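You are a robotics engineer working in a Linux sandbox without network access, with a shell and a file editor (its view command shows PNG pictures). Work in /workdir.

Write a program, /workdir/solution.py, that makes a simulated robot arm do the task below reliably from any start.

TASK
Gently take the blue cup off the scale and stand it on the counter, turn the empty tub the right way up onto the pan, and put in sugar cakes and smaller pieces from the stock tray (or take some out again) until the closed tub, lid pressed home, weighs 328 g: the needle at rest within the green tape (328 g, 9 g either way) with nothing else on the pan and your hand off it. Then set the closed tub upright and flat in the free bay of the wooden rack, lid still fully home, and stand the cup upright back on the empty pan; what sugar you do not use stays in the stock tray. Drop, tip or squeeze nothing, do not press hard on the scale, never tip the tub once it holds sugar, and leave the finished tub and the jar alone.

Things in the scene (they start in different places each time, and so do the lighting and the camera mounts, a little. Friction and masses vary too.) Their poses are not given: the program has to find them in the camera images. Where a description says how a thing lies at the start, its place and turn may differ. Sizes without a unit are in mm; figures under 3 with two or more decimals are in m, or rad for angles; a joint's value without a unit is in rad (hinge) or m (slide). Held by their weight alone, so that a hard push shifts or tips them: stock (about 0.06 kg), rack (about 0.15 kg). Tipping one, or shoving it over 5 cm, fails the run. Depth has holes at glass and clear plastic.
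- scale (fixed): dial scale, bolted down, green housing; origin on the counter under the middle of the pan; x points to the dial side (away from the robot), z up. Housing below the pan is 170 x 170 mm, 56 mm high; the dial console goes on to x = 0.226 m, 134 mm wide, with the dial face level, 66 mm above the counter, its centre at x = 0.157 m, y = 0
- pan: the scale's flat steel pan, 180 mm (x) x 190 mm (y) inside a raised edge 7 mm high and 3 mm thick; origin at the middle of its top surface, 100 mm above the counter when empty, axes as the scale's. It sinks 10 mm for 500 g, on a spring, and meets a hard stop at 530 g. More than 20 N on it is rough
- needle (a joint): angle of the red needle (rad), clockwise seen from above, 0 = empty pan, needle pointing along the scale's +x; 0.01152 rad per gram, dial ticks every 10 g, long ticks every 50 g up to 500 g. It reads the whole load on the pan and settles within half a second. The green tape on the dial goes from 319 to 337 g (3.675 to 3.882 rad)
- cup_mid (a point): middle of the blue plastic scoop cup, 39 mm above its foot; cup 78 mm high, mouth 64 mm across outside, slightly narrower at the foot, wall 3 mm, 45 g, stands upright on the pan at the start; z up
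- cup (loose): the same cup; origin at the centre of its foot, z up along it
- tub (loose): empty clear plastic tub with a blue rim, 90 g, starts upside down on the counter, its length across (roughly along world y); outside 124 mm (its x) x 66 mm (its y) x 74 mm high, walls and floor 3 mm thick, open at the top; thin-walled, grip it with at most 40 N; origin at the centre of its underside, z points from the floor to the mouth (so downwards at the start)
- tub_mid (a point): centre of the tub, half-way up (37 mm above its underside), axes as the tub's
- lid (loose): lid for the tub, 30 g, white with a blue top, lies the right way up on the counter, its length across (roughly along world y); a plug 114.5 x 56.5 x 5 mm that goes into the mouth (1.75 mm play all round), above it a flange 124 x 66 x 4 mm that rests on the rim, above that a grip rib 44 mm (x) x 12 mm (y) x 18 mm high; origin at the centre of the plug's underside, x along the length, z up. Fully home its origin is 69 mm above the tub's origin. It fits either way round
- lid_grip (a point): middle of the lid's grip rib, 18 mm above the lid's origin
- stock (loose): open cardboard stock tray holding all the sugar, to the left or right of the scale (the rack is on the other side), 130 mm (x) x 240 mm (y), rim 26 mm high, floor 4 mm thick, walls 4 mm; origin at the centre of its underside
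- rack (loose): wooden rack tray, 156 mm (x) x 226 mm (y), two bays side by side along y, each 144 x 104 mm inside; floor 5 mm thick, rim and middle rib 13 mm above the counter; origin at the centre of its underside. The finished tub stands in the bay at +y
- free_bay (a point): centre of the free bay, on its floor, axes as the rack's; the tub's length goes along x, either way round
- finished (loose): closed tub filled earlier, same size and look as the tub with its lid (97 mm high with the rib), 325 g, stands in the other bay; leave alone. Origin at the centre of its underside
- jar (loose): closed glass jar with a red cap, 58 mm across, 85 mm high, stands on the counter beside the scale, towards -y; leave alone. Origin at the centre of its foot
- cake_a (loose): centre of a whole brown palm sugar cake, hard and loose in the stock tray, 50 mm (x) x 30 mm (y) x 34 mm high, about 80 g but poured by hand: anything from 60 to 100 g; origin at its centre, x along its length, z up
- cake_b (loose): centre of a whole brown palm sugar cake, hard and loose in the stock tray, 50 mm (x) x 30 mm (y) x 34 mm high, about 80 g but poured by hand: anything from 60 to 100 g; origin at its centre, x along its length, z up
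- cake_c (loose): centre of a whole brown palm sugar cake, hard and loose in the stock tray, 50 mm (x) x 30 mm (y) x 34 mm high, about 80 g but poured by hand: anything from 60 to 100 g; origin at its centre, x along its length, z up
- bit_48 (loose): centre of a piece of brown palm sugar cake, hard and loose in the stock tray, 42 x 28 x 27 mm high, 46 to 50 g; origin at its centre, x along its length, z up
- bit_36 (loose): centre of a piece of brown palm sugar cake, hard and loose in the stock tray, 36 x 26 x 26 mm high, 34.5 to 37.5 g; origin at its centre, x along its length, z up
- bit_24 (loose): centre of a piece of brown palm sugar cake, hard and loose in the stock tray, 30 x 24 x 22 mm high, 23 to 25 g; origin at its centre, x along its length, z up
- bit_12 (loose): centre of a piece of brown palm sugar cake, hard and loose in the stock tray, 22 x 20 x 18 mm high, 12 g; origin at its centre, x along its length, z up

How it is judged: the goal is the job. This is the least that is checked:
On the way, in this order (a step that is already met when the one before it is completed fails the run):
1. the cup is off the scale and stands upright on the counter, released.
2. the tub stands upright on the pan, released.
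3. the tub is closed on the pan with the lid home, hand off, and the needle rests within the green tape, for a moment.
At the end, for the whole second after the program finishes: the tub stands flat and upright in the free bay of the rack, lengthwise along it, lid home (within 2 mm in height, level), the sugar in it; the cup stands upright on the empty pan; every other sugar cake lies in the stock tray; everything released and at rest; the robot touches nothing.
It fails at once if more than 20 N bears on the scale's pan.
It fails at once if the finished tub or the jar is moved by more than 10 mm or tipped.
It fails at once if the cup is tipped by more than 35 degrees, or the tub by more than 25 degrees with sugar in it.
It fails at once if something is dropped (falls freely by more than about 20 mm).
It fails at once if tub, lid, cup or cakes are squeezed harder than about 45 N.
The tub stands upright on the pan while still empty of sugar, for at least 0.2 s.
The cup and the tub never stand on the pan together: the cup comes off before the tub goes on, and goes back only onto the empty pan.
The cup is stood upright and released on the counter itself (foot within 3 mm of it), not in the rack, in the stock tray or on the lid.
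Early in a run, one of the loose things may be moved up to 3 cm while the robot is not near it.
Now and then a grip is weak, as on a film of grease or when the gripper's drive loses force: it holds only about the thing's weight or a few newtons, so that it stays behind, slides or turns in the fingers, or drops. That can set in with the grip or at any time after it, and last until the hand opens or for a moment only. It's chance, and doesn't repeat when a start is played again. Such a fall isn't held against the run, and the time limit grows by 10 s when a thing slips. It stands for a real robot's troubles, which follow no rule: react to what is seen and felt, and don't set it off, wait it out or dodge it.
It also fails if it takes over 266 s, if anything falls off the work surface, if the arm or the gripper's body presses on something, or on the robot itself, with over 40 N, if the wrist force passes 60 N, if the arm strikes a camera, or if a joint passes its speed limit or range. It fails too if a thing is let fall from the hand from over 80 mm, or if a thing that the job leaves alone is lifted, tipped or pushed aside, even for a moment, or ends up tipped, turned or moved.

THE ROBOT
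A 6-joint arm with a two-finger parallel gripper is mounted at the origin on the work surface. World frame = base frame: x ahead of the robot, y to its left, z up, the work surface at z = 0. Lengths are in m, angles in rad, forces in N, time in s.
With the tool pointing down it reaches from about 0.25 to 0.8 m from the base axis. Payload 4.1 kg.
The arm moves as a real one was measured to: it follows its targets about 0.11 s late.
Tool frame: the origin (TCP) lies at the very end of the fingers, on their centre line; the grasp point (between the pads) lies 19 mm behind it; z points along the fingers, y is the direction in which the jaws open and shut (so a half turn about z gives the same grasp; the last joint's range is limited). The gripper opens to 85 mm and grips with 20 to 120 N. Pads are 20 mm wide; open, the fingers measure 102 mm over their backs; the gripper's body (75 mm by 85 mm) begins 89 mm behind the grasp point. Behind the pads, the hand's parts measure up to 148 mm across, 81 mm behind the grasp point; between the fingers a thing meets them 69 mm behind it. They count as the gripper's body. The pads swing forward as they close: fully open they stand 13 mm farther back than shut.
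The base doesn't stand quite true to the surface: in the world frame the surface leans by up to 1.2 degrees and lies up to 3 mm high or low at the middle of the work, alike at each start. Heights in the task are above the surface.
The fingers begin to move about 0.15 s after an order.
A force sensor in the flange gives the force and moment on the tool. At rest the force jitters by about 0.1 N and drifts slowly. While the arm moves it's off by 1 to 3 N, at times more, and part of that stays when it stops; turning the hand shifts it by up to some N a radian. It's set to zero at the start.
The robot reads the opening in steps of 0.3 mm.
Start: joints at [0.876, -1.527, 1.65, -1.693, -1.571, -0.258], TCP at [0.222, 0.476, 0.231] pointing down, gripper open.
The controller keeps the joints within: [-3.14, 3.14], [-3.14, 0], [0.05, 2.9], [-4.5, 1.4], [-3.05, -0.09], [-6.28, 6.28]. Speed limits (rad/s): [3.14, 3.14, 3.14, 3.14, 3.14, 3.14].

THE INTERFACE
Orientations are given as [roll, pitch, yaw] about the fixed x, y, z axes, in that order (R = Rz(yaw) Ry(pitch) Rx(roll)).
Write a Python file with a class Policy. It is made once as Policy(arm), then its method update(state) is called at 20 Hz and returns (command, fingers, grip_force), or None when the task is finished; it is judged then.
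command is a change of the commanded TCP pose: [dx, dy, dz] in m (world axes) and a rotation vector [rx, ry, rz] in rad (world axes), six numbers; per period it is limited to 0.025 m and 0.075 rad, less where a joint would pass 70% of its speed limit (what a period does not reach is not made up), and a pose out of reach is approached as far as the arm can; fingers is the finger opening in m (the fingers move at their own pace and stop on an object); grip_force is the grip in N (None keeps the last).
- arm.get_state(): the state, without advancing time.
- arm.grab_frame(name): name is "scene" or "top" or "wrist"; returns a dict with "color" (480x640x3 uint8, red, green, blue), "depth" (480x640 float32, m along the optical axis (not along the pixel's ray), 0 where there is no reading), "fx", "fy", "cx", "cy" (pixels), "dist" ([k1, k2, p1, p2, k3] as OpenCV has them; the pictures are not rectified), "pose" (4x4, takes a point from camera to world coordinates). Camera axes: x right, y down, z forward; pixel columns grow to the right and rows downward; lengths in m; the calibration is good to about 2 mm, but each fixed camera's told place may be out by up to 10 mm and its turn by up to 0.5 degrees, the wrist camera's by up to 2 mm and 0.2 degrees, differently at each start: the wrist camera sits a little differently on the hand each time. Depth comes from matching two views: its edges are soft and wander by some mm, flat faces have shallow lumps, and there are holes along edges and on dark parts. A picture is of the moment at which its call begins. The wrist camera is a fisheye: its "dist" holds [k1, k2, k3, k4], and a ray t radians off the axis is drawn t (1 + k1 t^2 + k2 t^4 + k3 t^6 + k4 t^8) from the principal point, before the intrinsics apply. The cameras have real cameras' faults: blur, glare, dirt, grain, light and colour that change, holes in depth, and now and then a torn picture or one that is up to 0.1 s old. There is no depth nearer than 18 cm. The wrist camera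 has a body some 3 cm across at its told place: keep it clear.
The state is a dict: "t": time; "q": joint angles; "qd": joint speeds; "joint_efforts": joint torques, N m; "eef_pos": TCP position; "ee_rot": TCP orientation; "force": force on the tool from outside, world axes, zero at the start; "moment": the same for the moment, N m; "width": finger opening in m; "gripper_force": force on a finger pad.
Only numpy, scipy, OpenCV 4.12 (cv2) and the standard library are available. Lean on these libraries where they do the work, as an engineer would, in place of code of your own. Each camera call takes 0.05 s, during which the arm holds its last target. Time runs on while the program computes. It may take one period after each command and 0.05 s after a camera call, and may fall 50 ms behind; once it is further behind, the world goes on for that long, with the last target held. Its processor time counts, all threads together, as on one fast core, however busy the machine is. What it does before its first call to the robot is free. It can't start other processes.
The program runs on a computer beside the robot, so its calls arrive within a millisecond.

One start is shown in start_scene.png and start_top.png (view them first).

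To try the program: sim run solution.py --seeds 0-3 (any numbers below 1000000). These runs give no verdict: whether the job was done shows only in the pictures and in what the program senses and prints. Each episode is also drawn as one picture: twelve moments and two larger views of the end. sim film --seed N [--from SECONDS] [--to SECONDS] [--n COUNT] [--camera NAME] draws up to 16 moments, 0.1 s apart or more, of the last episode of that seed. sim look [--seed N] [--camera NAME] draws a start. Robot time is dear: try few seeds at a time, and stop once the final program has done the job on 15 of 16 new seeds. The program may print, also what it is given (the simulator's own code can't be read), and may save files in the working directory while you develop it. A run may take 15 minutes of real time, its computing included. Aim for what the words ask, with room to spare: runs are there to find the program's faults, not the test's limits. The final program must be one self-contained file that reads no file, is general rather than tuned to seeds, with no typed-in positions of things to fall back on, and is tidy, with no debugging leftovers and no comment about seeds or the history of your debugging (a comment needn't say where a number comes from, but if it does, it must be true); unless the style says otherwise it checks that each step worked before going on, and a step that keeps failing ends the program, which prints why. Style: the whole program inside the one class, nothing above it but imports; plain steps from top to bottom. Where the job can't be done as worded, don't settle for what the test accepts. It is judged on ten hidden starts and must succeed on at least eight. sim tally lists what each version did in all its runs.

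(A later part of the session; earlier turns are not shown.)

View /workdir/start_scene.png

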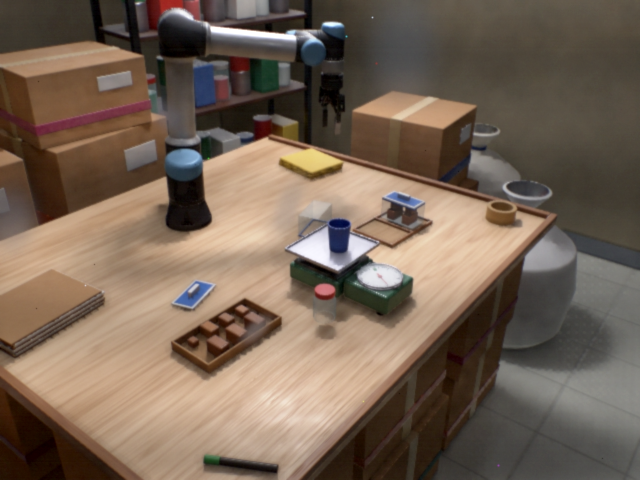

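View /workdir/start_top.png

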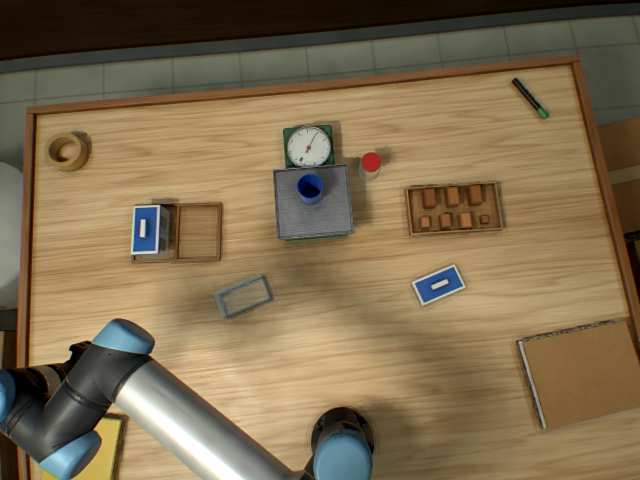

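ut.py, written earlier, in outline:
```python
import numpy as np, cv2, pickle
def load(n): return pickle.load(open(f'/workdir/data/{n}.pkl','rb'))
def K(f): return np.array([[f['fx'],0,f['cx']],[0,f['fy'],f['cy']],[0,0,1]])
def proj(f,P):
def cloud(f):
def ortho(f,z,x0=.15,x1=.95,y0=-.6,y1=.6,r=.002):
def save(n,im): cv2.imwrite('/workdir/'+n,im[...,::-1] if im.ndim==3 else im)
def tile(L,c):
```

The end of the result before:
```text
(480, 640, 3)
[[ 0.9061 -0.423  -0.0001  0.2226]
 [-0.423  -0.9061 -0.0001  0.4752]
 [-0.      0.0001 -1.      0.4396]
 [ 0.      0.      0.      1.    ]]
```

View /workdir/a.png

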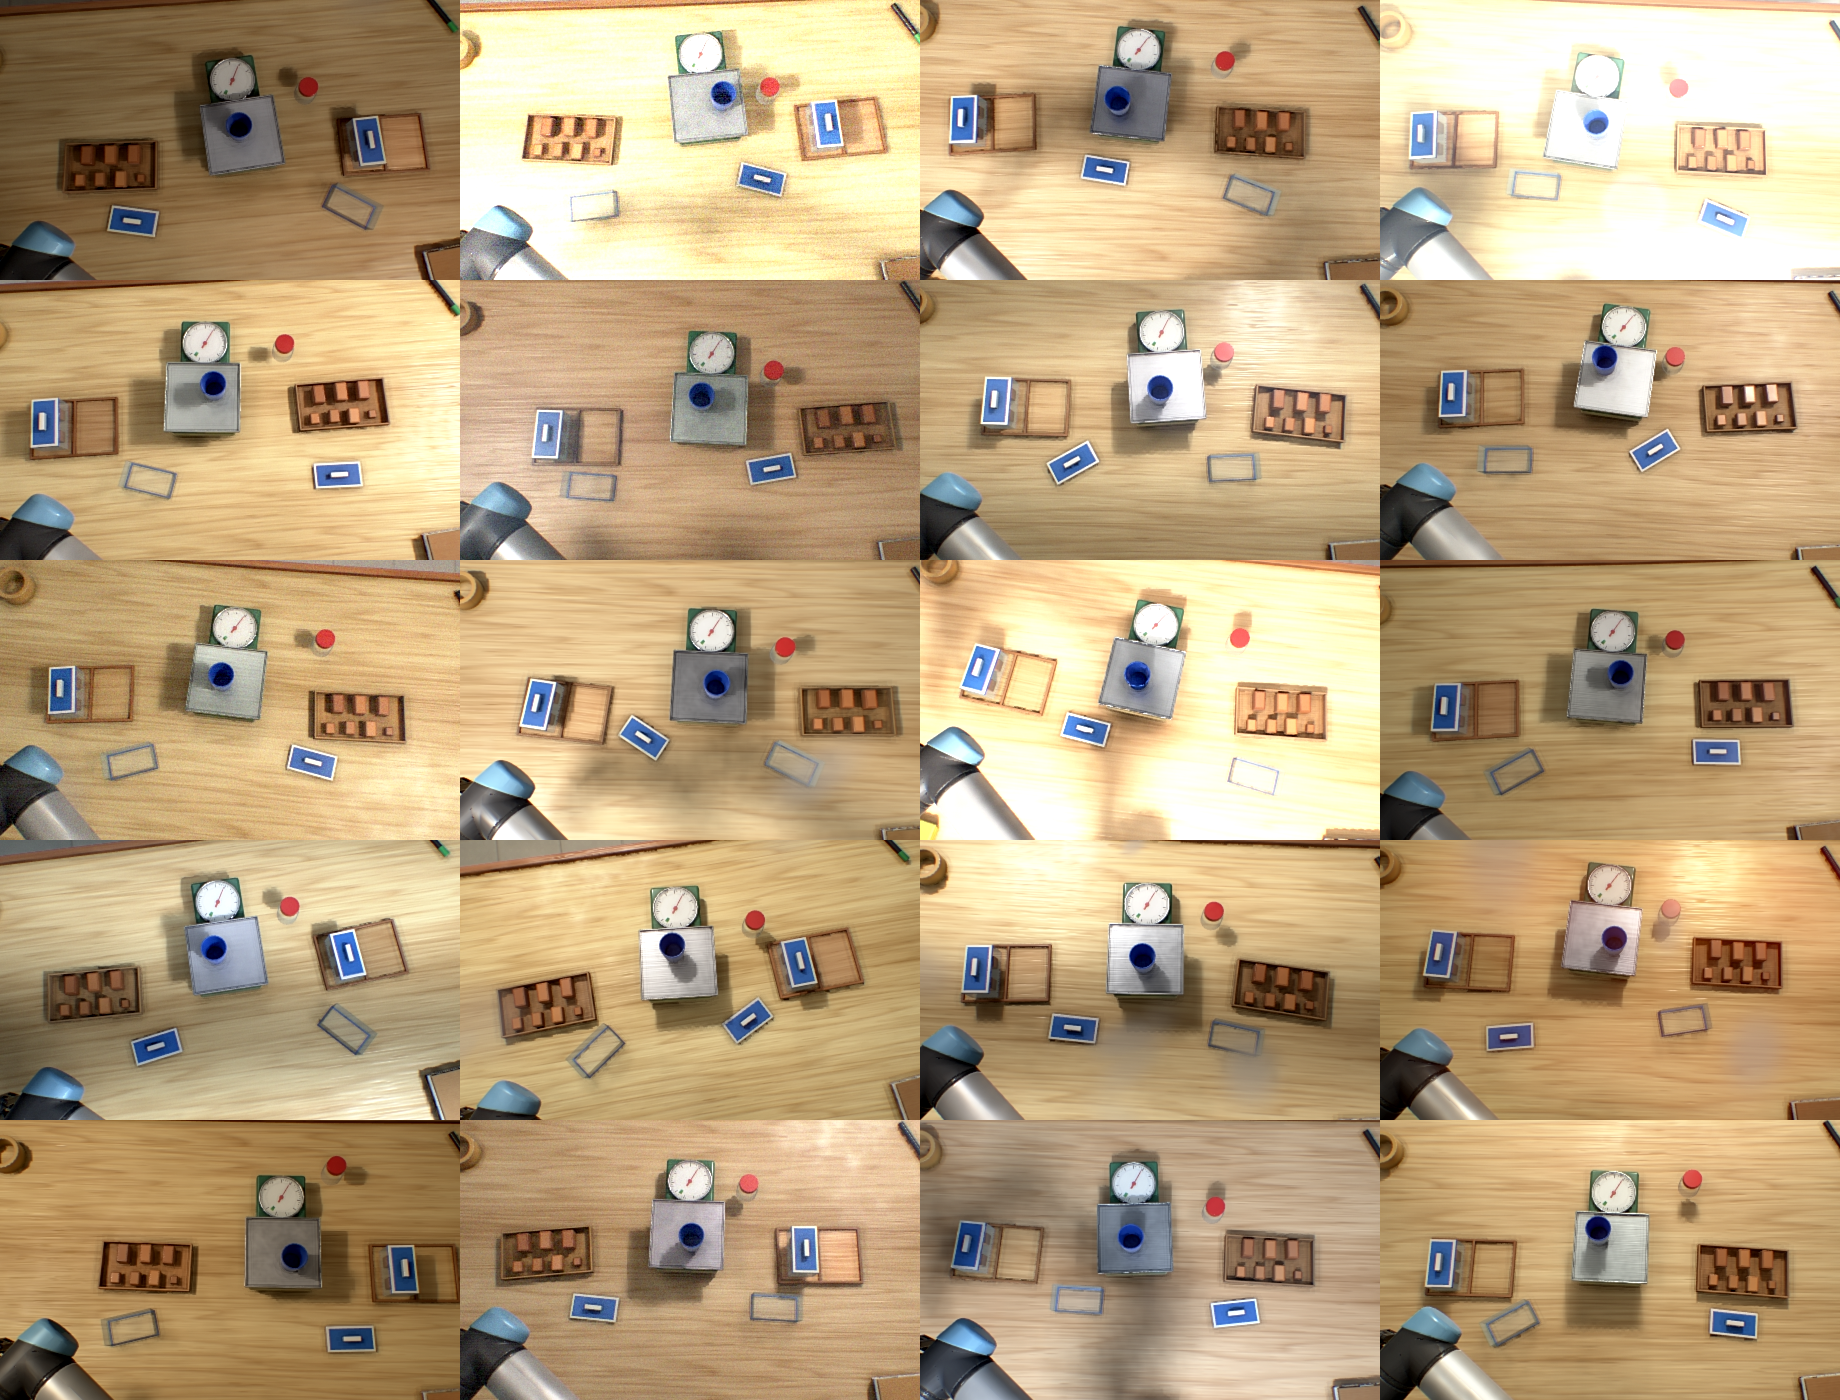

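```bash
cd /workdir; cat > core.py <<'E'
import cv2
import numpy as np
from scipy import ndimage, optimize
from scipy.spatial.transform import Rotation
import pickle

class Policy:
    DT=0.05
    def __init__(self, arm):
        self.arm=arm; self.rays={}; self.steps=self.job(); self.opening=0.085; self.force=20
    def update(self, state):
        self.state=state
        return next(self.steps,None)
    def cloud(self,name,f):
        if name not in self.rays:
            px=np.mgrid[:480,:640][::-1].reshape(2,-1).T[:,None].astype(np.float32)
            K=np.array([[f['fx'],0,f['cx']],[0,f['fy'],f['cy']],[0,0,1]])
            und=cv2.fisheye.undistortPoints if name=='wrist' else cv2.undistortPoints
            self.rays[name]=np.dstack([und(np.ascontiguousarray(px),K,f['dist']).reshape(480,640,2),np.ones((480,640))])
        m=f['depth']>0
        return (self.rays[name][m]*f['depth'][m,None])@f['pose'][:3,:3].T+f['pose'][:3,3]
    def plane(self,P):
        P=P[(P[:,0]>.2)&(P[:,0]<.85)&(abs(P[:,1])<.55)&(abs(P[:,2])<.04)][::5]
        A=np.c_[P[:,:2],np.ones(len(P))];c=np.array([0,0,np.median(P[:,2])])
        for tol in (.015,.008,.004,.003):
            m=abs(A@c-P[:,2])<tol;c=np.linalg.lstsq(A[m],P[m,2],rcond=None)[0]
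        return c
    def hmap(self,P,c,half,res):
        n=np.round(np.array(half)/res).astype(int)*2+1
        ij=np.round((P[:,:2]-c)/res).astype(int)+n//2
        m=((ij>=0)&(ij<n)).all(1);k=ij[m,0]*n[1]+ij[m,1]
        s,w=[cv2.GaussianBlur(np.bincount(k,v,n.prod()).reshape(n).astype('f4'),(0,0),.7) for v in (P[m,2],None)]
        return np.where(w>.05,s/(w+1e-9),np.nan)
    def match(self,im,c,res,parts,yaws,pad=.012):
        best=(-1,)
        for yaw in yaws:
            co,si=np.cos(yaw),np.sin(yaw)
            a=max(abs(p[0])+p[2]/2 for p in parts)+pad;b=max(abs(p[1])+p[3]/2 for p in parts)+pad
            n,m=int((a*abs(co)+b*abs(si))/res),int((a*abs(si)+b*abs(co))/res)
            X,Y=np.mgrid[-n:n+1,-m:m+1]*res;u,v=co*X+si*Y,co*Y-si*X;T=np.zeros(X.shape)
            for x,y,l,w,val in parts:
                T+=(val-T)*np.clip(.5-np.maximum(abs(u-x)-l/2,abs(v-y)-w/2)/res,0,1)
            r=cv2.matchTemplate(im.astype('f4'),T.astype('f4'),cv2.TM_CCOEFF_NORMED)
            i,j=np.unravel_index(r.argmax(),r.shape)
            if r[i,j]>best[0]: best=(r[i,j],c[0]+(i+n-im.shape[0]//2)*res,c[1]+(j+m-im.shape[1]//2)*res,yaw)
        return np.array(best)
    def survey(self,f):
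        P=self.cloud('top',f);c=self.plane(P);P[:,2]-=P[:,:2]@c[:2]+c[2]
        C=np.array([.55,0]);r=.004
        H=self.hmap(P,C,(.4,.65),r);H0=np.nan_to_num(H);o={}
        sm=np.arange(-.3,.31,.04);al=np.arange(0,np.pi,.1)
        o['scale']=self.match((H0>.085)&(H0<.2),C,r,[(0,0,.186,.196,1)],sm)
        o['cup']=self.match((H0>.13)&(H0<.2),C,r,[(0,0,.06,.06,1)],[0])
        o['stock']=self.match(np.clip(H0,0,.06),C,r,[(0,0,.13,.24,.02),(0,0,.118,.228,.004),(0,0,.1,.18,.015)],sm)
        o['rack']=self.match(np.clip(H0,0,.03),C,r,[(0,0,.156,.226,.013),(0,-.055,.144,.104,.005),(0,.055,.144,.104,.005),(0,.055,.124,.066,.03)],sm)
        col=f['color'][f['depth']>0].astype(float);b=(col[:,2]-col[:,0])/(col[:,2]+col[:,0]+20)
        low=P[:,2]<.04
        B=np.nan_to_num(self.hmap(np.c_[P[low,:2],np.clip(b[low],0,1)],C,(.4,.65),r))
        o['lid']=self.match(B+np.random.rand(*B.shape)*.05,C,r,[(0,0,.114,.056,1),(0,0,.044,.012,0)],al)
        o['tub']=self.match(np.isnan(H),C,r,[(0,0,.135,.075,1)],al,.03)
        return o,H
    def down(self,yaw): return Rotation.from_euler('xyz',[np.pi,0,yaw])
    def wait(self,t):
        for _ in range(round(t/self.DT)): yield np.zeros(6),self.opening,self.force
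    def move(self,p,R=None,v=.35):
        R=R or self.R;d=np.array(p)-self.p;w=(R*self.R.inv()).as_rotvec()
        T=max(1.57*np.linalg.norm(d)/v,1.57*np.linalg.norm(w)/1.4,np.sqrt(5*np.linalg.norm(d)/1.2))
        n=int(T/self.DT)+1
        for s in np.diff(.5-.5*np.cos(np.linspace(0,np.pi,n+1))): yield np.r_[d,w]*s,self.opening,self.force
        self.p,self.R=np.array(p,float),R
    def job(self):
        np.set_printoptions(precision=4,suppress=True,linewidth=150)
        self.p=self.state['eef_pos'].copy();self.R=Rotation.from_euler('xyz',self.state['ee_rot'])
        f=self.arm.grab_frame('top');o,H=self.survey(f);D={'top':f,'o':o}
        for n,yaw,z in [('cup',0,.21),('tub',None,.12),('lid',None,.12),('lid2',None,.05),('stock',0,.08),('rack',0,.12)]:
            s,x,y,a=o[n.strip('2')]
            if n=='rack': y-=.055
            if yaw is None: yaw=a
            yield from self.move([*self.p[:2],.22]);yield from self.move([x,y,.22],self.down(yaw));yield from self.move([x,y,z])
            for k in range(3):
                yield from self.wait(.2);print(n,self.state['eef_pos']-self.p,(Rotation.from_euler('xyz',self.state['ee_rot'])*self.R.inv()).as_rotvec(),self.state['force'])
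            D[n]=[self.arm.grab_frame('wrist') for _ in range(3)]
            print(self.plane(self.cloud('wrist',D[n][0])))
        yield from self.move([*self.p[:2],.22]);self.opening=0
        yield from self.move([.3,0,.22]);yield from self.move([.3,0,.015]);yield from self.wait(.4)
        D['free']=[self.arm.grab_frame('wrist') for _ in range(3)]
        print(self.plane(self.cloud('wrist',D['free'][0])))
        f0=self.state['force']
        for i in range(80):
            if (self.state['force']-f0)[2]>2:break
            yield np.array([0,0,-.0004,0,0,0]),0,20
            if i%4==0: print(self.state['eef_pos'],self.state['force']-f0)
        for i in range(8):
            print(self.state['eef_pos'],self.state['force']-f0,self.state['width'],self.state['gripper_force']);yield from self.wait(.05)
        name='/workdir/data/e_%d.pkl'%int(abs(f['pose'][0,3])*1e6);pickle.dump(D,open(name,'wb'));print(name)
E
sed -i 's/R=R or self.R;/R=self.R if R is None else R;/' core.py
python3 -c "
from ut import *
from core import Policy
p=Policy(None)
for i in range(8):
    o,H=p.survey(load('s%d'%i)['top']);print(i,*[f'{k} {v.round(2)}' for k,v in o.items()])
"
```

```text
0 scale [ 0.92  0.6  -0.   -0.14] cup [0.52 0.63 0.02 0.  ] stock [ 0.63  0.56  0.36 -0.14] rack [ 0.83  0.55 -0.36 -0.14] lid [0.87 0.35 0.27 1.9 ] tub [ 0.83  0.42 -0.11  2.3 ]
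1 scale [0.91 0.55 0.14 0.1 ] cup [0.45 0.52 0.16 0.  ] stock [0.59 0.51 0.16 0.14] rack [ 0.78  0.49  0.5  -0.22] lid [ 0.95  0.33 -0.27  1.1 ] tub [0.87 0.37 0.23 1.9 ]
2 scale [ 0.91  0.55  0.06 -0.14] cup [0.47 0.53 0.05 0.  ] stock [ 0.59  0.51  0.44 -0.14] rack [ 0.82  0.51 -0.3   0.1 ] lid [0.93 0.4  0.18 1.5 ] tub [ 0.92  0.32 -0.31  1.1 ]
3 scale [ 0.9   0.54 -0.01  0.02] cup [ 0.43  0.59 -0.02  0.  ] stock [0.56 0.51 0.   0.06] rack [ 0.83  0.51 -0.38  0.14] lid [ 0.94  0.42 -0.12  1.9 ] tub [0.88 0.4  0.16 1.8 ]
4 scale [ 0.93  0.57  0.04 -0.14] cup [0.47 0.59 0.07 0.  ] stock [ 0.59  0.53  0.02 -0.14] rack [ 0.79  0.5   0.41 -0.3 ] lid [ 0.89  0.37 -0.22  1.3 ] tub [0.89 0.41 0.22 2.1 ]
5 scale [ 0.89  0.6   0.   -0.1 ] cup [ 0.47  0.58 -0.03  0.  ] stock [ 0.59  0.55  0.37 -0.1 ] rack [ 0.81  0.54 -0.36  0.1 ] lid [0.94 0.39 0.24 1.7 ] tub [ 0.88  0.42 -0.19  1.5 ]
6 scale [ 0.9   0.57  0.03 -0.06] cup [ 0.42  0.56 -0.01  0.  ] stock [0.6  0.52 0.41 0.26] rack [ 0.82  0.52 -0.34  0.14] lid [0.95 0.41 0.21 2.1 ] tub [ 0.87  0.38 -0.23  1.4 ]
7 scale [ 0.92  0.53  0.05 -0.06] cup [0.47 0.51 0.06 0.  ] stock [ 0.57  0.5   0.04 -0.14] rack [ 0.79  0.48  0.41 -0.06] lid [0.94 0.33 0.28 2.2 ] tub [ 0.88  0.35 -0.26  1.2 ]
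```

```bash
cd /workdir; sed -i "s/o\['stock'\]=self.match(np.clip(H0,0,.06)/o['stock']=self.match(np.where(H0>.05,0,H0)/" core.py; time sim run core.py --seeds 0 | tee e0.log;  for s in 9 11 3; do sim run core.py --seeds $s > e$s.log; tail -14 e$s.log; done; for s in 0 9 11 3; do mv $(grep -o 'data/e_.*pkl' e$s.log) data/e$s.pkl; done
```

```text
seed 0: ran (33.57 s, 0.17 s of it while the program computed)
  peaks (forces smoothed over 0.04 s; joint_speed as a share of its limit): {'wrist_N': 54.79, 'joint_speed': 0.51}
  printed:
    cup [-0.      0.      0.0001] [ 0.      0.0002 -0.    ] [ 4.6135 -4.3563 -0.6785]
    cup [0. 0. 0.] [-0. -0. -0.] [ 4.7053 -4.7972 -0.675 ]
    cup [ 0. -0.  0.] [-0. -0. -0.] [ 4.5438 -4.5736 -0.5479]
    [ 0.0089 -0.0076 -0.008 ]
    tub [-0.0001  0.      0.0002] [ 0.0002  0.0003 -0.    ] [-6.4537 -2.4421  0.1117]
    tub [-0.  0.  0.] [ 0.  0. -0.] [-6.5679 -2.472   0.2106]
    tub [0. 0. 0.] [ 0.  0. -0.] [-6.5202 -2.855   0.2261]
    [ 0.0057 -0.0114 -0.0076]
    lid [-0.0001 -0.      0.0002] [-0.0001  0.0004 -0.    ] [-4.6824 -0.8746  0.2612]
    lid [-0. -0. -0.] [-0.  0. -0.] [-4.8492 -0.9343  0.1743]
    lid [ 0. -0.  0.] [ 0. -0. -0.] [-4.4333 -1.0101  0.088 ]
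    [ 0.0113 -0.0131 -0.0078]
    lid2 [-0.0001 -0.      0.0002] [-0.0002  0.0005 -0.    ] [-5.475  -0.3881 -0.0554]
    lid2 [-0. -0.  0.] [-0.  0. -0.] [-5.494  -0.0828  0.1814]
    lid2 [ 0. -0. -0.] [ 0.  0. -0.] [-5.5009 -0.345   0.0643]
    [ 0.0132 -0.014  -0.008 ]
    stock [-0.0001 -0.      0.0001] [-0.0002  0.0004 -0.    ] [ 5.0403 -4.5295  0.9592]
    stock [-0. -0. -0.] [-0.  0. -0.] [ 4.6611 -4.4633  0.2851]
    stock [ 0. -0.  0.] [-0. -0. -0.] [ 4.6323 -4.6156  0.2918]
    [ 0.0105 -0.0077 -0.0085]
    rack [-0.0001  0.0001  0.0001] [ 0.0003  0.0003 -0.    ] [ 5.4372 -4.7608  0.1768]
    rack [-0.  0. -0.] [ 0.  0. -0.] [ 5.0998 -4.9979  0.5145]
    rack [ 0.  0. -0.] [ 0. -0.  0.] [ 5.6505 -5.0013  0.653 ]
    [ 0.0067 -0.0056 -0.0062]
    [ 0.0081 -0.0064 -0.0084]
    [0.3   0.    0.015] [-0.2598 -0.5337 -0.2204]
    [0.3    0.     0.0138] [ 0.2243 -0.3804 -0.3073]
    [0.3    0.     0.0122] [ 0.3449 -0.2652 -0.9243]
    [0.3    0.     0.0106] [0.5133 0.205  0.0281]
    [0.3   0.    0.009] [ 0.5682 -0.2475  0.1816]
    [0.3    0.     0.0074] [ 0.676  -0.1133  0.0345]
    [0.3    0.     0.0058] [ 1.2259 -0.6074 -0.2327]
    [0.3    0.     0.0042] [ 0.5718 -0.9322 -0.0924]
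    [0.3    0.     0.0026] [ 0.7073 -0.5894  0.8697]
    [0.3   0.    0.001] [ 0.7622 -1.0233  0.0274]
    [ 0.3    -0.     -0.0006] [ 1.0814 -0.8362 -0.0604]
    [ 0.3    -0.     -0.0022] [ 0.7198 -0.9733 -0.3492]
    [ 0.3     0.     -0.0038] [-0.0348 -0.6484  0.4344]
    [ 0.3     0.     -0.0054] [ 0.8779 -0.243   0.1153]
    [ 0.3     0.     -0.0058] [ 0.082  -0.5112  3.2388] 0.0 1.770841455363552
    [ 0.3001 -0.0001 -0.0059] [-13.4946   4.3622  33.9695] -0.0 17.279594757710584
    [ 0.3001 -0.0002 -0.006 ] [-18.4428   6.0683  44.6243] 0.0 22.40156011772342
    [ 0.3002 -0.0002 -0.006 ] [-20.2777   6.9716  48.5464] 0.0 24.38571356702596
    [ 0.3002 -0.0002 -0.006 ] [-20.6792   7.1254  49.629 ] 0.0 24.83666324056685
    [ 0.3002 -0.0002 -0.006 ] [-21.0055   7.2226  49.9536] 0.0 24.938719638157636
    [ 0.3002 -0.0002 -0.006 ] [-21.1339   7.0037  49.6668] 0.0 24.95617307955399
    [ 0.3002 -0.0002 -0.006 ] [-21.1846   7.1995  49.782 ] 0.0 24.949471440631896
    /workdir/data/e_258885.pkl
seed 0 drawn, picture: /workdir/pics/film_9_0.png
1 run
    [ 0.3     0.     -0.0022] [ 0.6382  0.5691 -0.8808]
    [ 0.3    -0.     -0.0038] [ 0.3892  1.1011 -1.1342]
    [ 0.3     0.     -0.0054] [ 0.0744  1.0642 -0.4275]
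    [ 0.3    -0.     -0.0058] [-0.6102  0.9182  2.7783] 0.0 1.8505366557656089
    [ 0.3001 -0.0001 -0.0059] [-14.5916   5.6692  34.2193] -0.0 17.35074812953826
    [ 0.3001 -0.0002 -0.006 ] [-19.5844   7.5356  44.0868] 0.0 22.465690785320476
    [ 0.3002 -0.0002 -0.006 ] [-21.3367   8.3554  48.5199] 0.0 24.45058306446299
    [ 0.3002 -0.0002 -0.006 ] [-22.2524   8.2115  49.1443] 0.0 24.900682631414384
    [ 0.3002 -0.0002 -0.006 ] [-22.0727   8.3843  49.324 ] 0.0 25.005254501011223
    [ 0.3002 -0.0002 -0.006 ] [-22.0335   8.4744  49.234 ] 0.0 25.0177196203731
    [ 0.3002 -0.0002 -0.006 ] [-22.136    8.5556  49.2411] 0.0 25.01860852818936
    /workdir/data/e_251104.pkl
seed 9 drawn, picture: /workdir/pics/film_10_9.png
1 run
    [ 0.3    -0.     -0.0022] [-0.5542 -0.0105  0.1924]
    [ 0.3    -0.     -0.0038] [-0.2538 -0.5969  0.2194]
    [ 0.3    -0.     -0.0054] [ 0.035  -0.5029  0.1586]
    [ 0.3    -0.     -0.0058] [-1.1046 -0.0715  4.0023] 0.0 1.9569131659227423
    [ 0.3001 -0.0001 -0.006 ] [-14.8935   4.6337  34.6219] -0.0 17.445583694789093
    [ 0.3001 -0.0002 -0.006 ] [-19.8494   6.9009  44.9178] 0.0 22.552136848680675
    [ 0.3002 -0.0002 -0.006 ] [-21.601    7.4354  49.0025] 0.0 24.534232404548675
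    [ 0.3002 -0.0002 -0.006 ] [-22.1369   7.6965  49.7035] 0.0 24.984749935101718
    [ 0.3002 -0.0002 -0.006 ] [-22.4007   7.6375  50.143 ] 0.0 25.088573447428644
    [ 0.3002 -0.0002 -0.006 ] [-22.2561   7.604   49.9114] 0.0 25.104693069588393
    [ 0.3002 -0.0002 -0.006 ] [-22.8994   8.0038  49.9157] 0.0 25.096528495196253
    /workdir/data/e_242918.pkl
seed 11 drawn, picture: /workdir/pics/film_11_11.png
1 run
    cup [-0.      0.      0.0001] [0.     0.0002 0.    ] [-0.1463 -1.9626 -0.8575]
    cup [ 0. -0.  0.] [-0. -0. -0.] [-0.3536 -1.5622 -0.986 ]
    cup [ 0. -0.  0.] [-0. -0. -0.] [-0.642  -1.5125 -0.9635]
    [ 0.0084 -0.0085 -0.0067]
    tub [-0.0001 -0.      0.0002] [-0.      0.0004 -0.    ] [-1.5743 -0.1986 -0.7672]
    tub [-0.  0.  0.] [ 0.  0. -0.] [-1.4055 -0.4112 -0.894 ]
    tub [0. 0. 0.] [ 0. -0.  0.] [-1.2184 -0.3441 -0.9202]
    [ 0.0089 -0.0117 -0.0068]
    lid [-0.0001  0.      0.0002] [ 0.0002  0.0003 -0.    ] [-0.5623 -0.4935 -1.2777]
    lid [-0.  0.  0.] [ 0.  0. -0.] [-0.7535 -0.3453 -0.6816]
    lid [0. 0. 0.] [0. 0. 0.] [-0.6552 -0.242  -0.6664]
    [ 0.0063 -0.0101 -0.0069]
seed 3 drawn, picture: /workdir/pics/film_12_3.png
1 run

real	0m33.346s
user	0m0.026s
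sys	0m0.006s
mv: missing destination file operand after 'data/e3.pkl'
Try 'mv --help' for more information.
```

```bash
cd /workdir; head -3 e3.log; grep -E '^\s+\[[^]]*\]$' e9.log e11.log; python3 -c "
from ut import *
D=[load('e%d'%i) for i in (0,9,11)]
N=['cup','tub','lid2','stock','rack']
z=lambda im:cv2.resize(im[110:310,220:420],None,fx=2,fy=2,interpolation=cv2.INTER_CUBIC)
save('a.png',tile([z(d[n][0]['color']) for d in D for n in N],5))
save('b.png',tile([z(hm(cloud(d[n][0])[...,2],-.01,.2 if n=='cup' else .05)) for d in D for n in N],5))
"
```

View /workdir/a.png

View /workdir/b.png

```text
seed 3: stopped at 12.75 s: the force at the wrist passed 60 N (12.75 s, 0.13 s of it while the program computed)
  peaks (forces smoothed over 0.04 s; joint_speed as a share of its limit): {'wrist_N': 77.17, 'joint_speed': 0.36}
  printed:
e9.log:    [ 0.0112 -0.0106 -0.0095]
e9.log:    [ 0.0125 -0.0094 -0.009 ]
e9.log:    [ 0.0088 -0.006  -0.0082]
e9.log:    [ 0.0086 -0.0062 -0.0081]
e9.log:    [ 0.0138 -0.0114 -0.009 ]
e9.log:    [ 0.0093 -0.0093 -0.0089]
e9.log:    [ 0.0106 -0.0099 -0.009 ]
e11.log:    [ 0.0089 -0.0133 -0.0091]
e11.log:    [ 0.0143 -0.0108 -0.0111]
e11.log:    [ 0.0105 -0.0081 -0.0109]
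e11.log:    [ 0.0131 -0.0089 -0.0118]
e11.log:    [ 0.0076 -0.0112 -0.01  ]
e11.log:    [ 0.0113 -0.013  -0.0081]
e11.log:    [ 0.0084 -0.0121 -0.0097]
```

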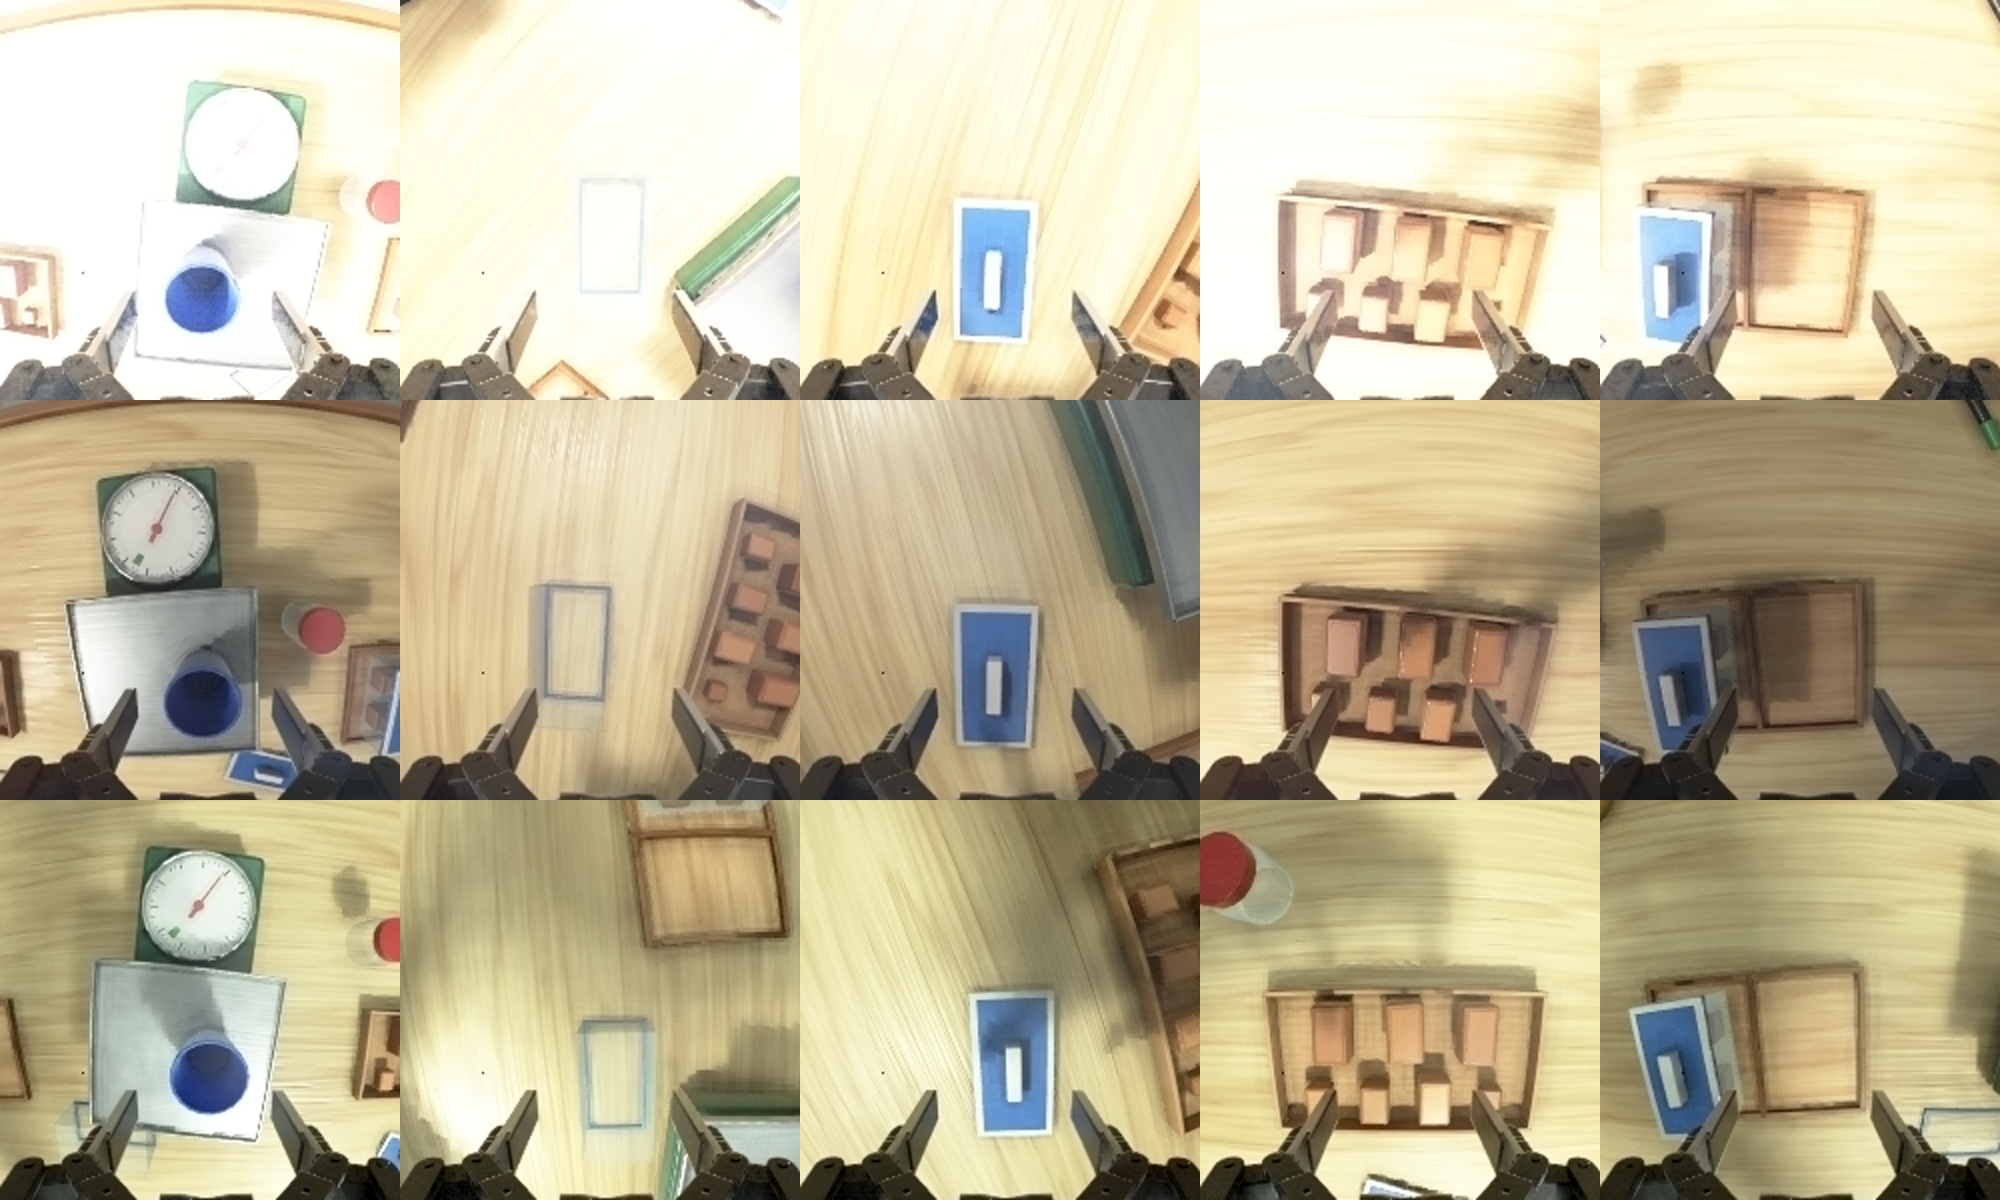

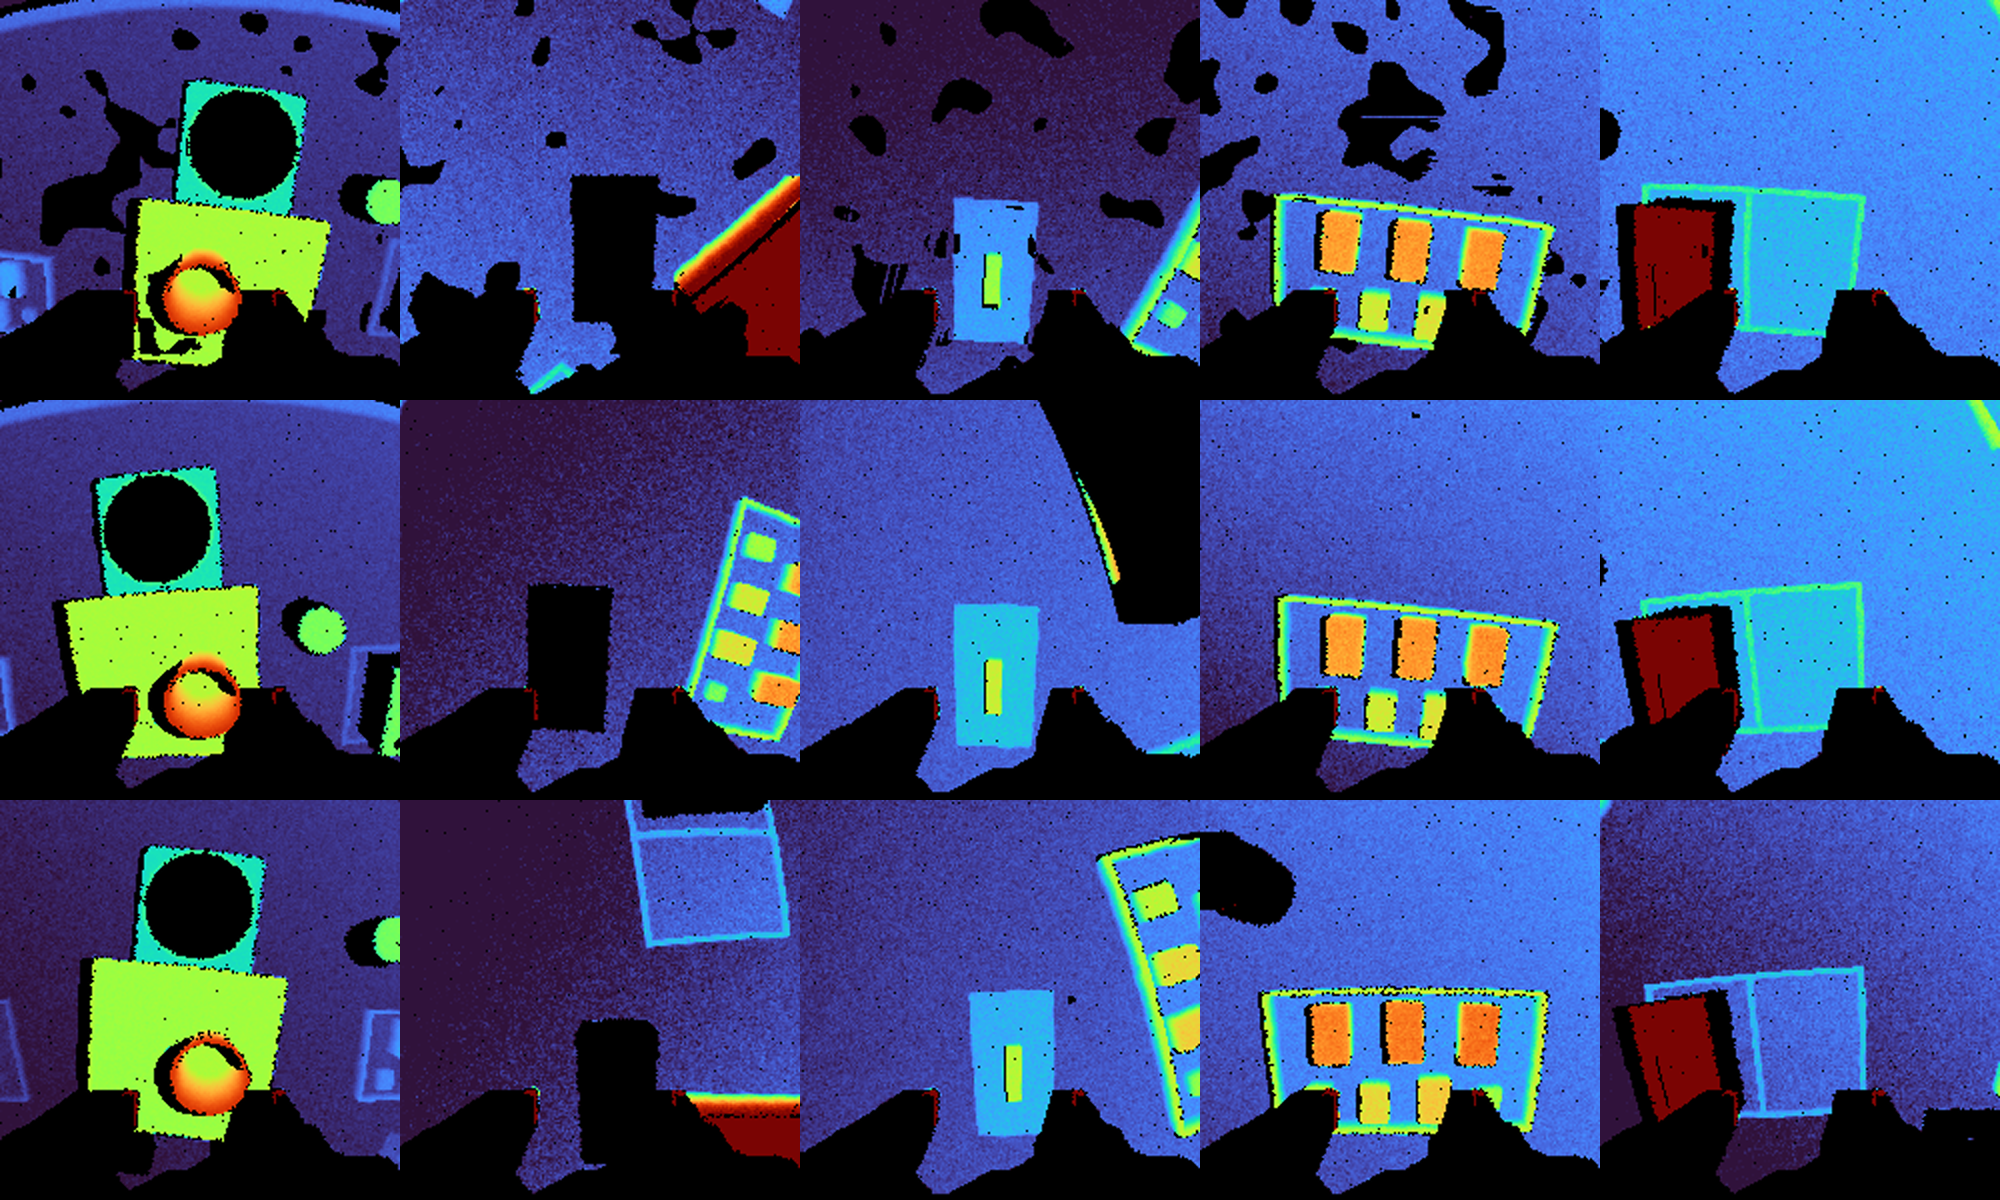

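```bash
cd /workdir; python3 -c "
from ut import *
L=[];M=[]
for i in (0,9,11):
  d=load('e%d'%i)
  for n in ['cup','tub','lid','lid2','stock','rack','free']:
    f=dict(d[n][0]);f['depth']=np.median([g['depth'] for g in d[n]],0)
    P0=cloud(f);P=P0.reshape(-1,3);e=f['pose'][:3,3]
    P=P[(abs(P[:,2])<.02)&(np.hypot(*(P[:,:2]-e[:2]).T)<.35)]
    A=np.c_[P[:,:2],np.ones(len(P))];c=np.array([0,0,np.median(P[:,2])])
    for tol in (.008,.004,.003,.002,.0015,.001,.001):
        m=abs(A@c-P[:,2])<tol;c=np.linalg.lstsq(A[m],P[m,2],rcond=None)[0]
    print(i,n,c*1e3,e,'res',round(1e3*(c@[*e[:2],1]-(-.0058+.01*(e[0]-.3)-.0095*e[1])),2),m.mean().round(2))
    if n in('cup','tub','lid','rack'):L.append(hm(P0[...,2]-P0[...,:2]@c[:2]-c[2],-.003,.003)[20:320,100:540])
  for f in (d['top'],d['cup'][0])+((load('s0')['scene'],) if i==0 else ()):
    s,x,y,a=d['o']['scale'];x+=.157*np.cos(a);y+=.157*np.sin(a)
    M.append(cv2.resize(ortho(f,.066,x-.08,x+.08,y-.08,y+.08,.0005),(251,251)))
save('a.png',np.vstack([tile(L,4)[:,:1757],np.hstack(M)]))
"
```

View /workdir/a.png

```text
0 cup [ 9.6507 -7.347  -8.4163] [0.7097 0.0208 0.3981] res 0.18 0.54
0 tub [  5.9222 -11.4665  -7.6871] [ 0.3683 -0.0492  0.3081] res -0.29 0.76
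0 lid [  8.5693 -12.5482  -7.1046] [0.3275 0.3471 0.3081] res 0.17 0.65
0 lid2 [  8.5941 -12.7594  -7.0147] [0.3275 0.3471 0.2381] res 0.19 0.74
0 stock [12.3738 -8.1449 -9.6903] [0.6417 0.3648 0.2681] res 1.13 0.74
0 rack [ 8.2545 -5.2258 -7.1768] [ 0.6337 -0.4142  0.3081] res -1.25 0.7
0 free [ 8.0998 -6.0849 -8.3288] [0.3797 0.0008 0.2031] res -0.25 0.88
9 cup [ 11.9398 -10.6728 -10.0572] [ 0.7017 -0.0752  0.3981] res 0.19 0.61
9 tub [11.7446 -9.0211 -9.0123] [0.3589 0.3709 0.3081] res 0.59 0.72
9 lid [ 8.9402 -6.1479 -8.2221] [ 0.4345 -0.095   0.3081] res -0.2 0.76
9 lid2 [ 8.8417 -6.2827 -8.2108] [ 0.4345 -0.095   0.2381] res -0.22 0.84
9 stock [ 14.8485 -11.849   -9.6805] [0.6297 0.3488 0.2681] res 1.35 0.79
9 rack [10.7751 -8.6231 -9.8467] [ 0.6297 -0.4502  0.3081] res -0.95 0.71
9 free [10.878  -9.854  -9.0887] [0.3797 0.0008 0.2031] res 0.04 0.91
11 cup [  9.8428 -13.4856  -9.7121] [0.6057 0.0648 0.3981] res -1.27 0.6
11 tub [ 13.6362 -11.6602 -10.6809] [0.3828 0.3075 0.3081] res -1.15 0.71
11 lid [  9.9051  -7.834  -10.6725] [ 0.3381 -0.2135  0.3081] res -2.26 0.69
11 lid2 [  9.9057  -7.798  -10.6276] [ 0.3381 -0.2135  0.2381] res -2.22 0.75
11 stock [  8.162  -11.2623 -10.422 ] [ 0.5777 -0.2752  0.2681] res -2.2 0.77
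11 rack [ 12.7044 -14.1168  -8.7485] [0.5737 0.4018 0.3081] res -0.25 0.71
11 free [  8.2166 -12.0541  -9.6401] [0.3797 0.0008 0.2031] res -1.52 0.93
```

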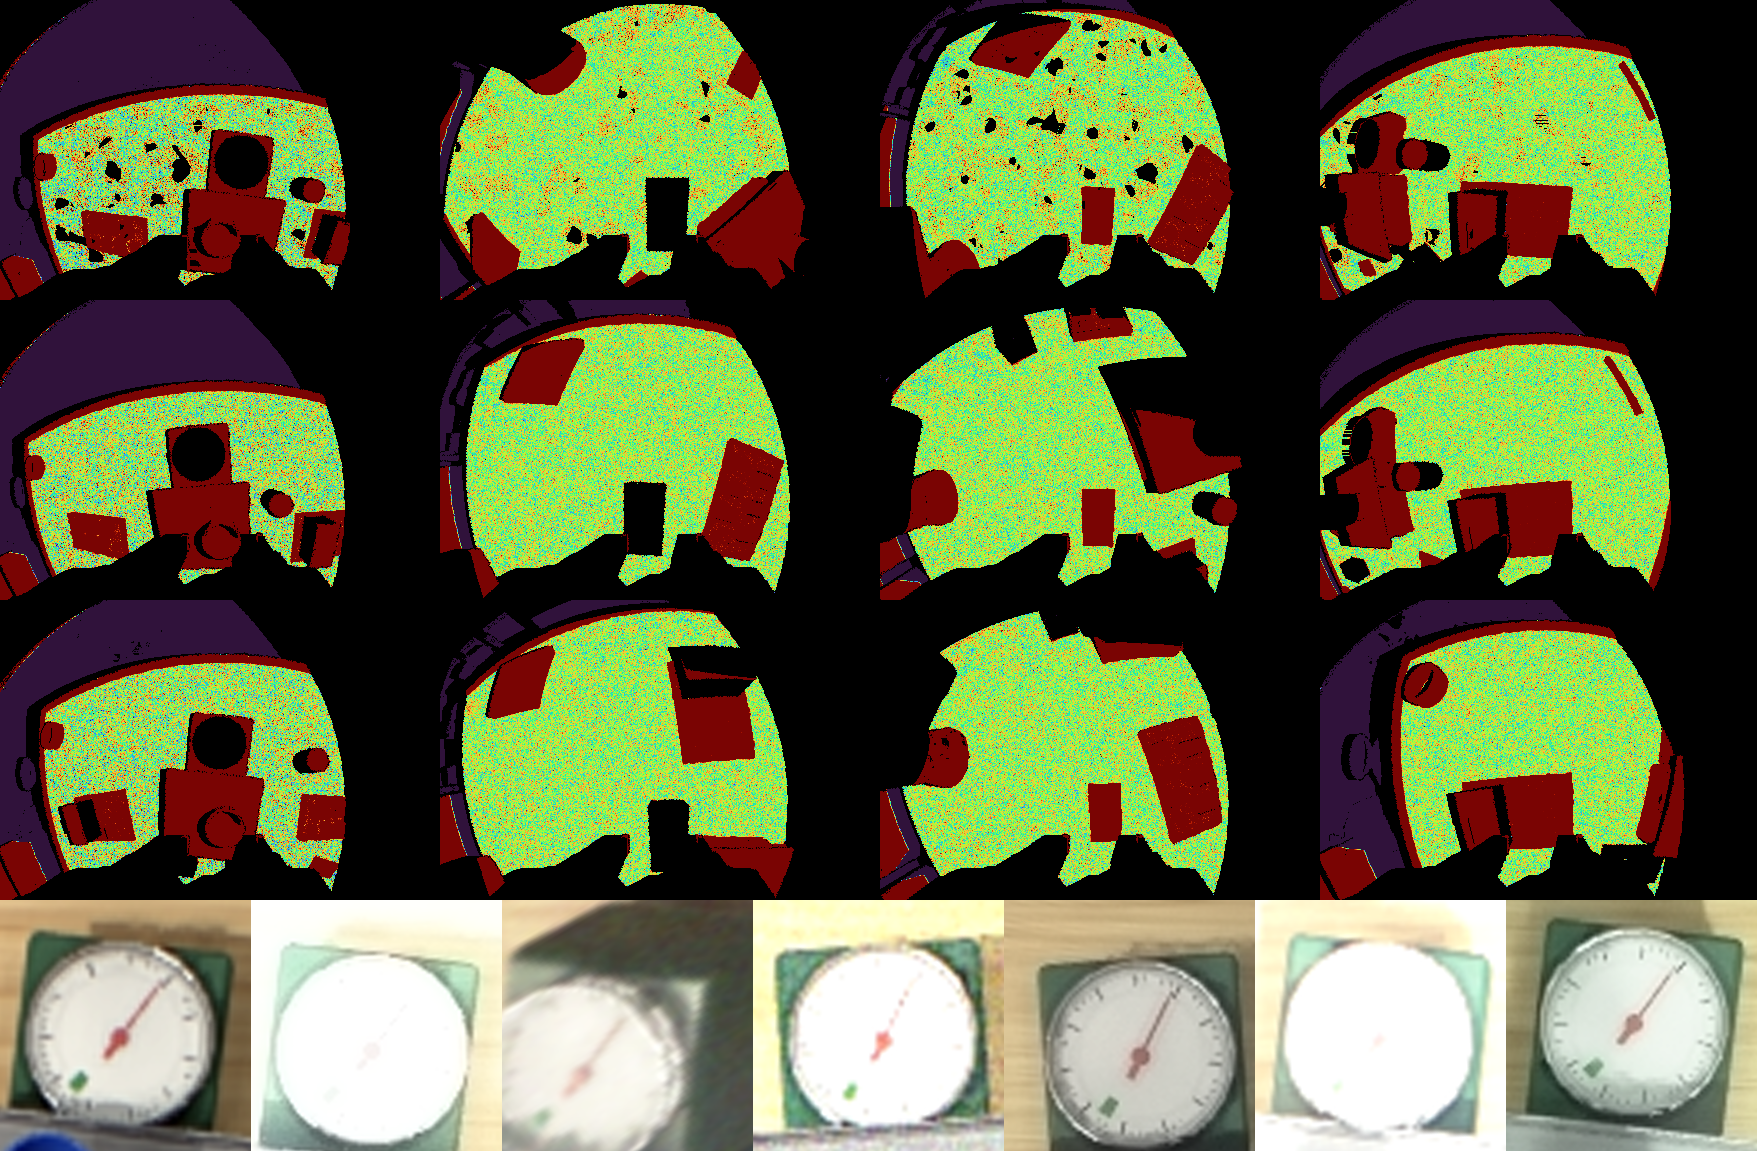

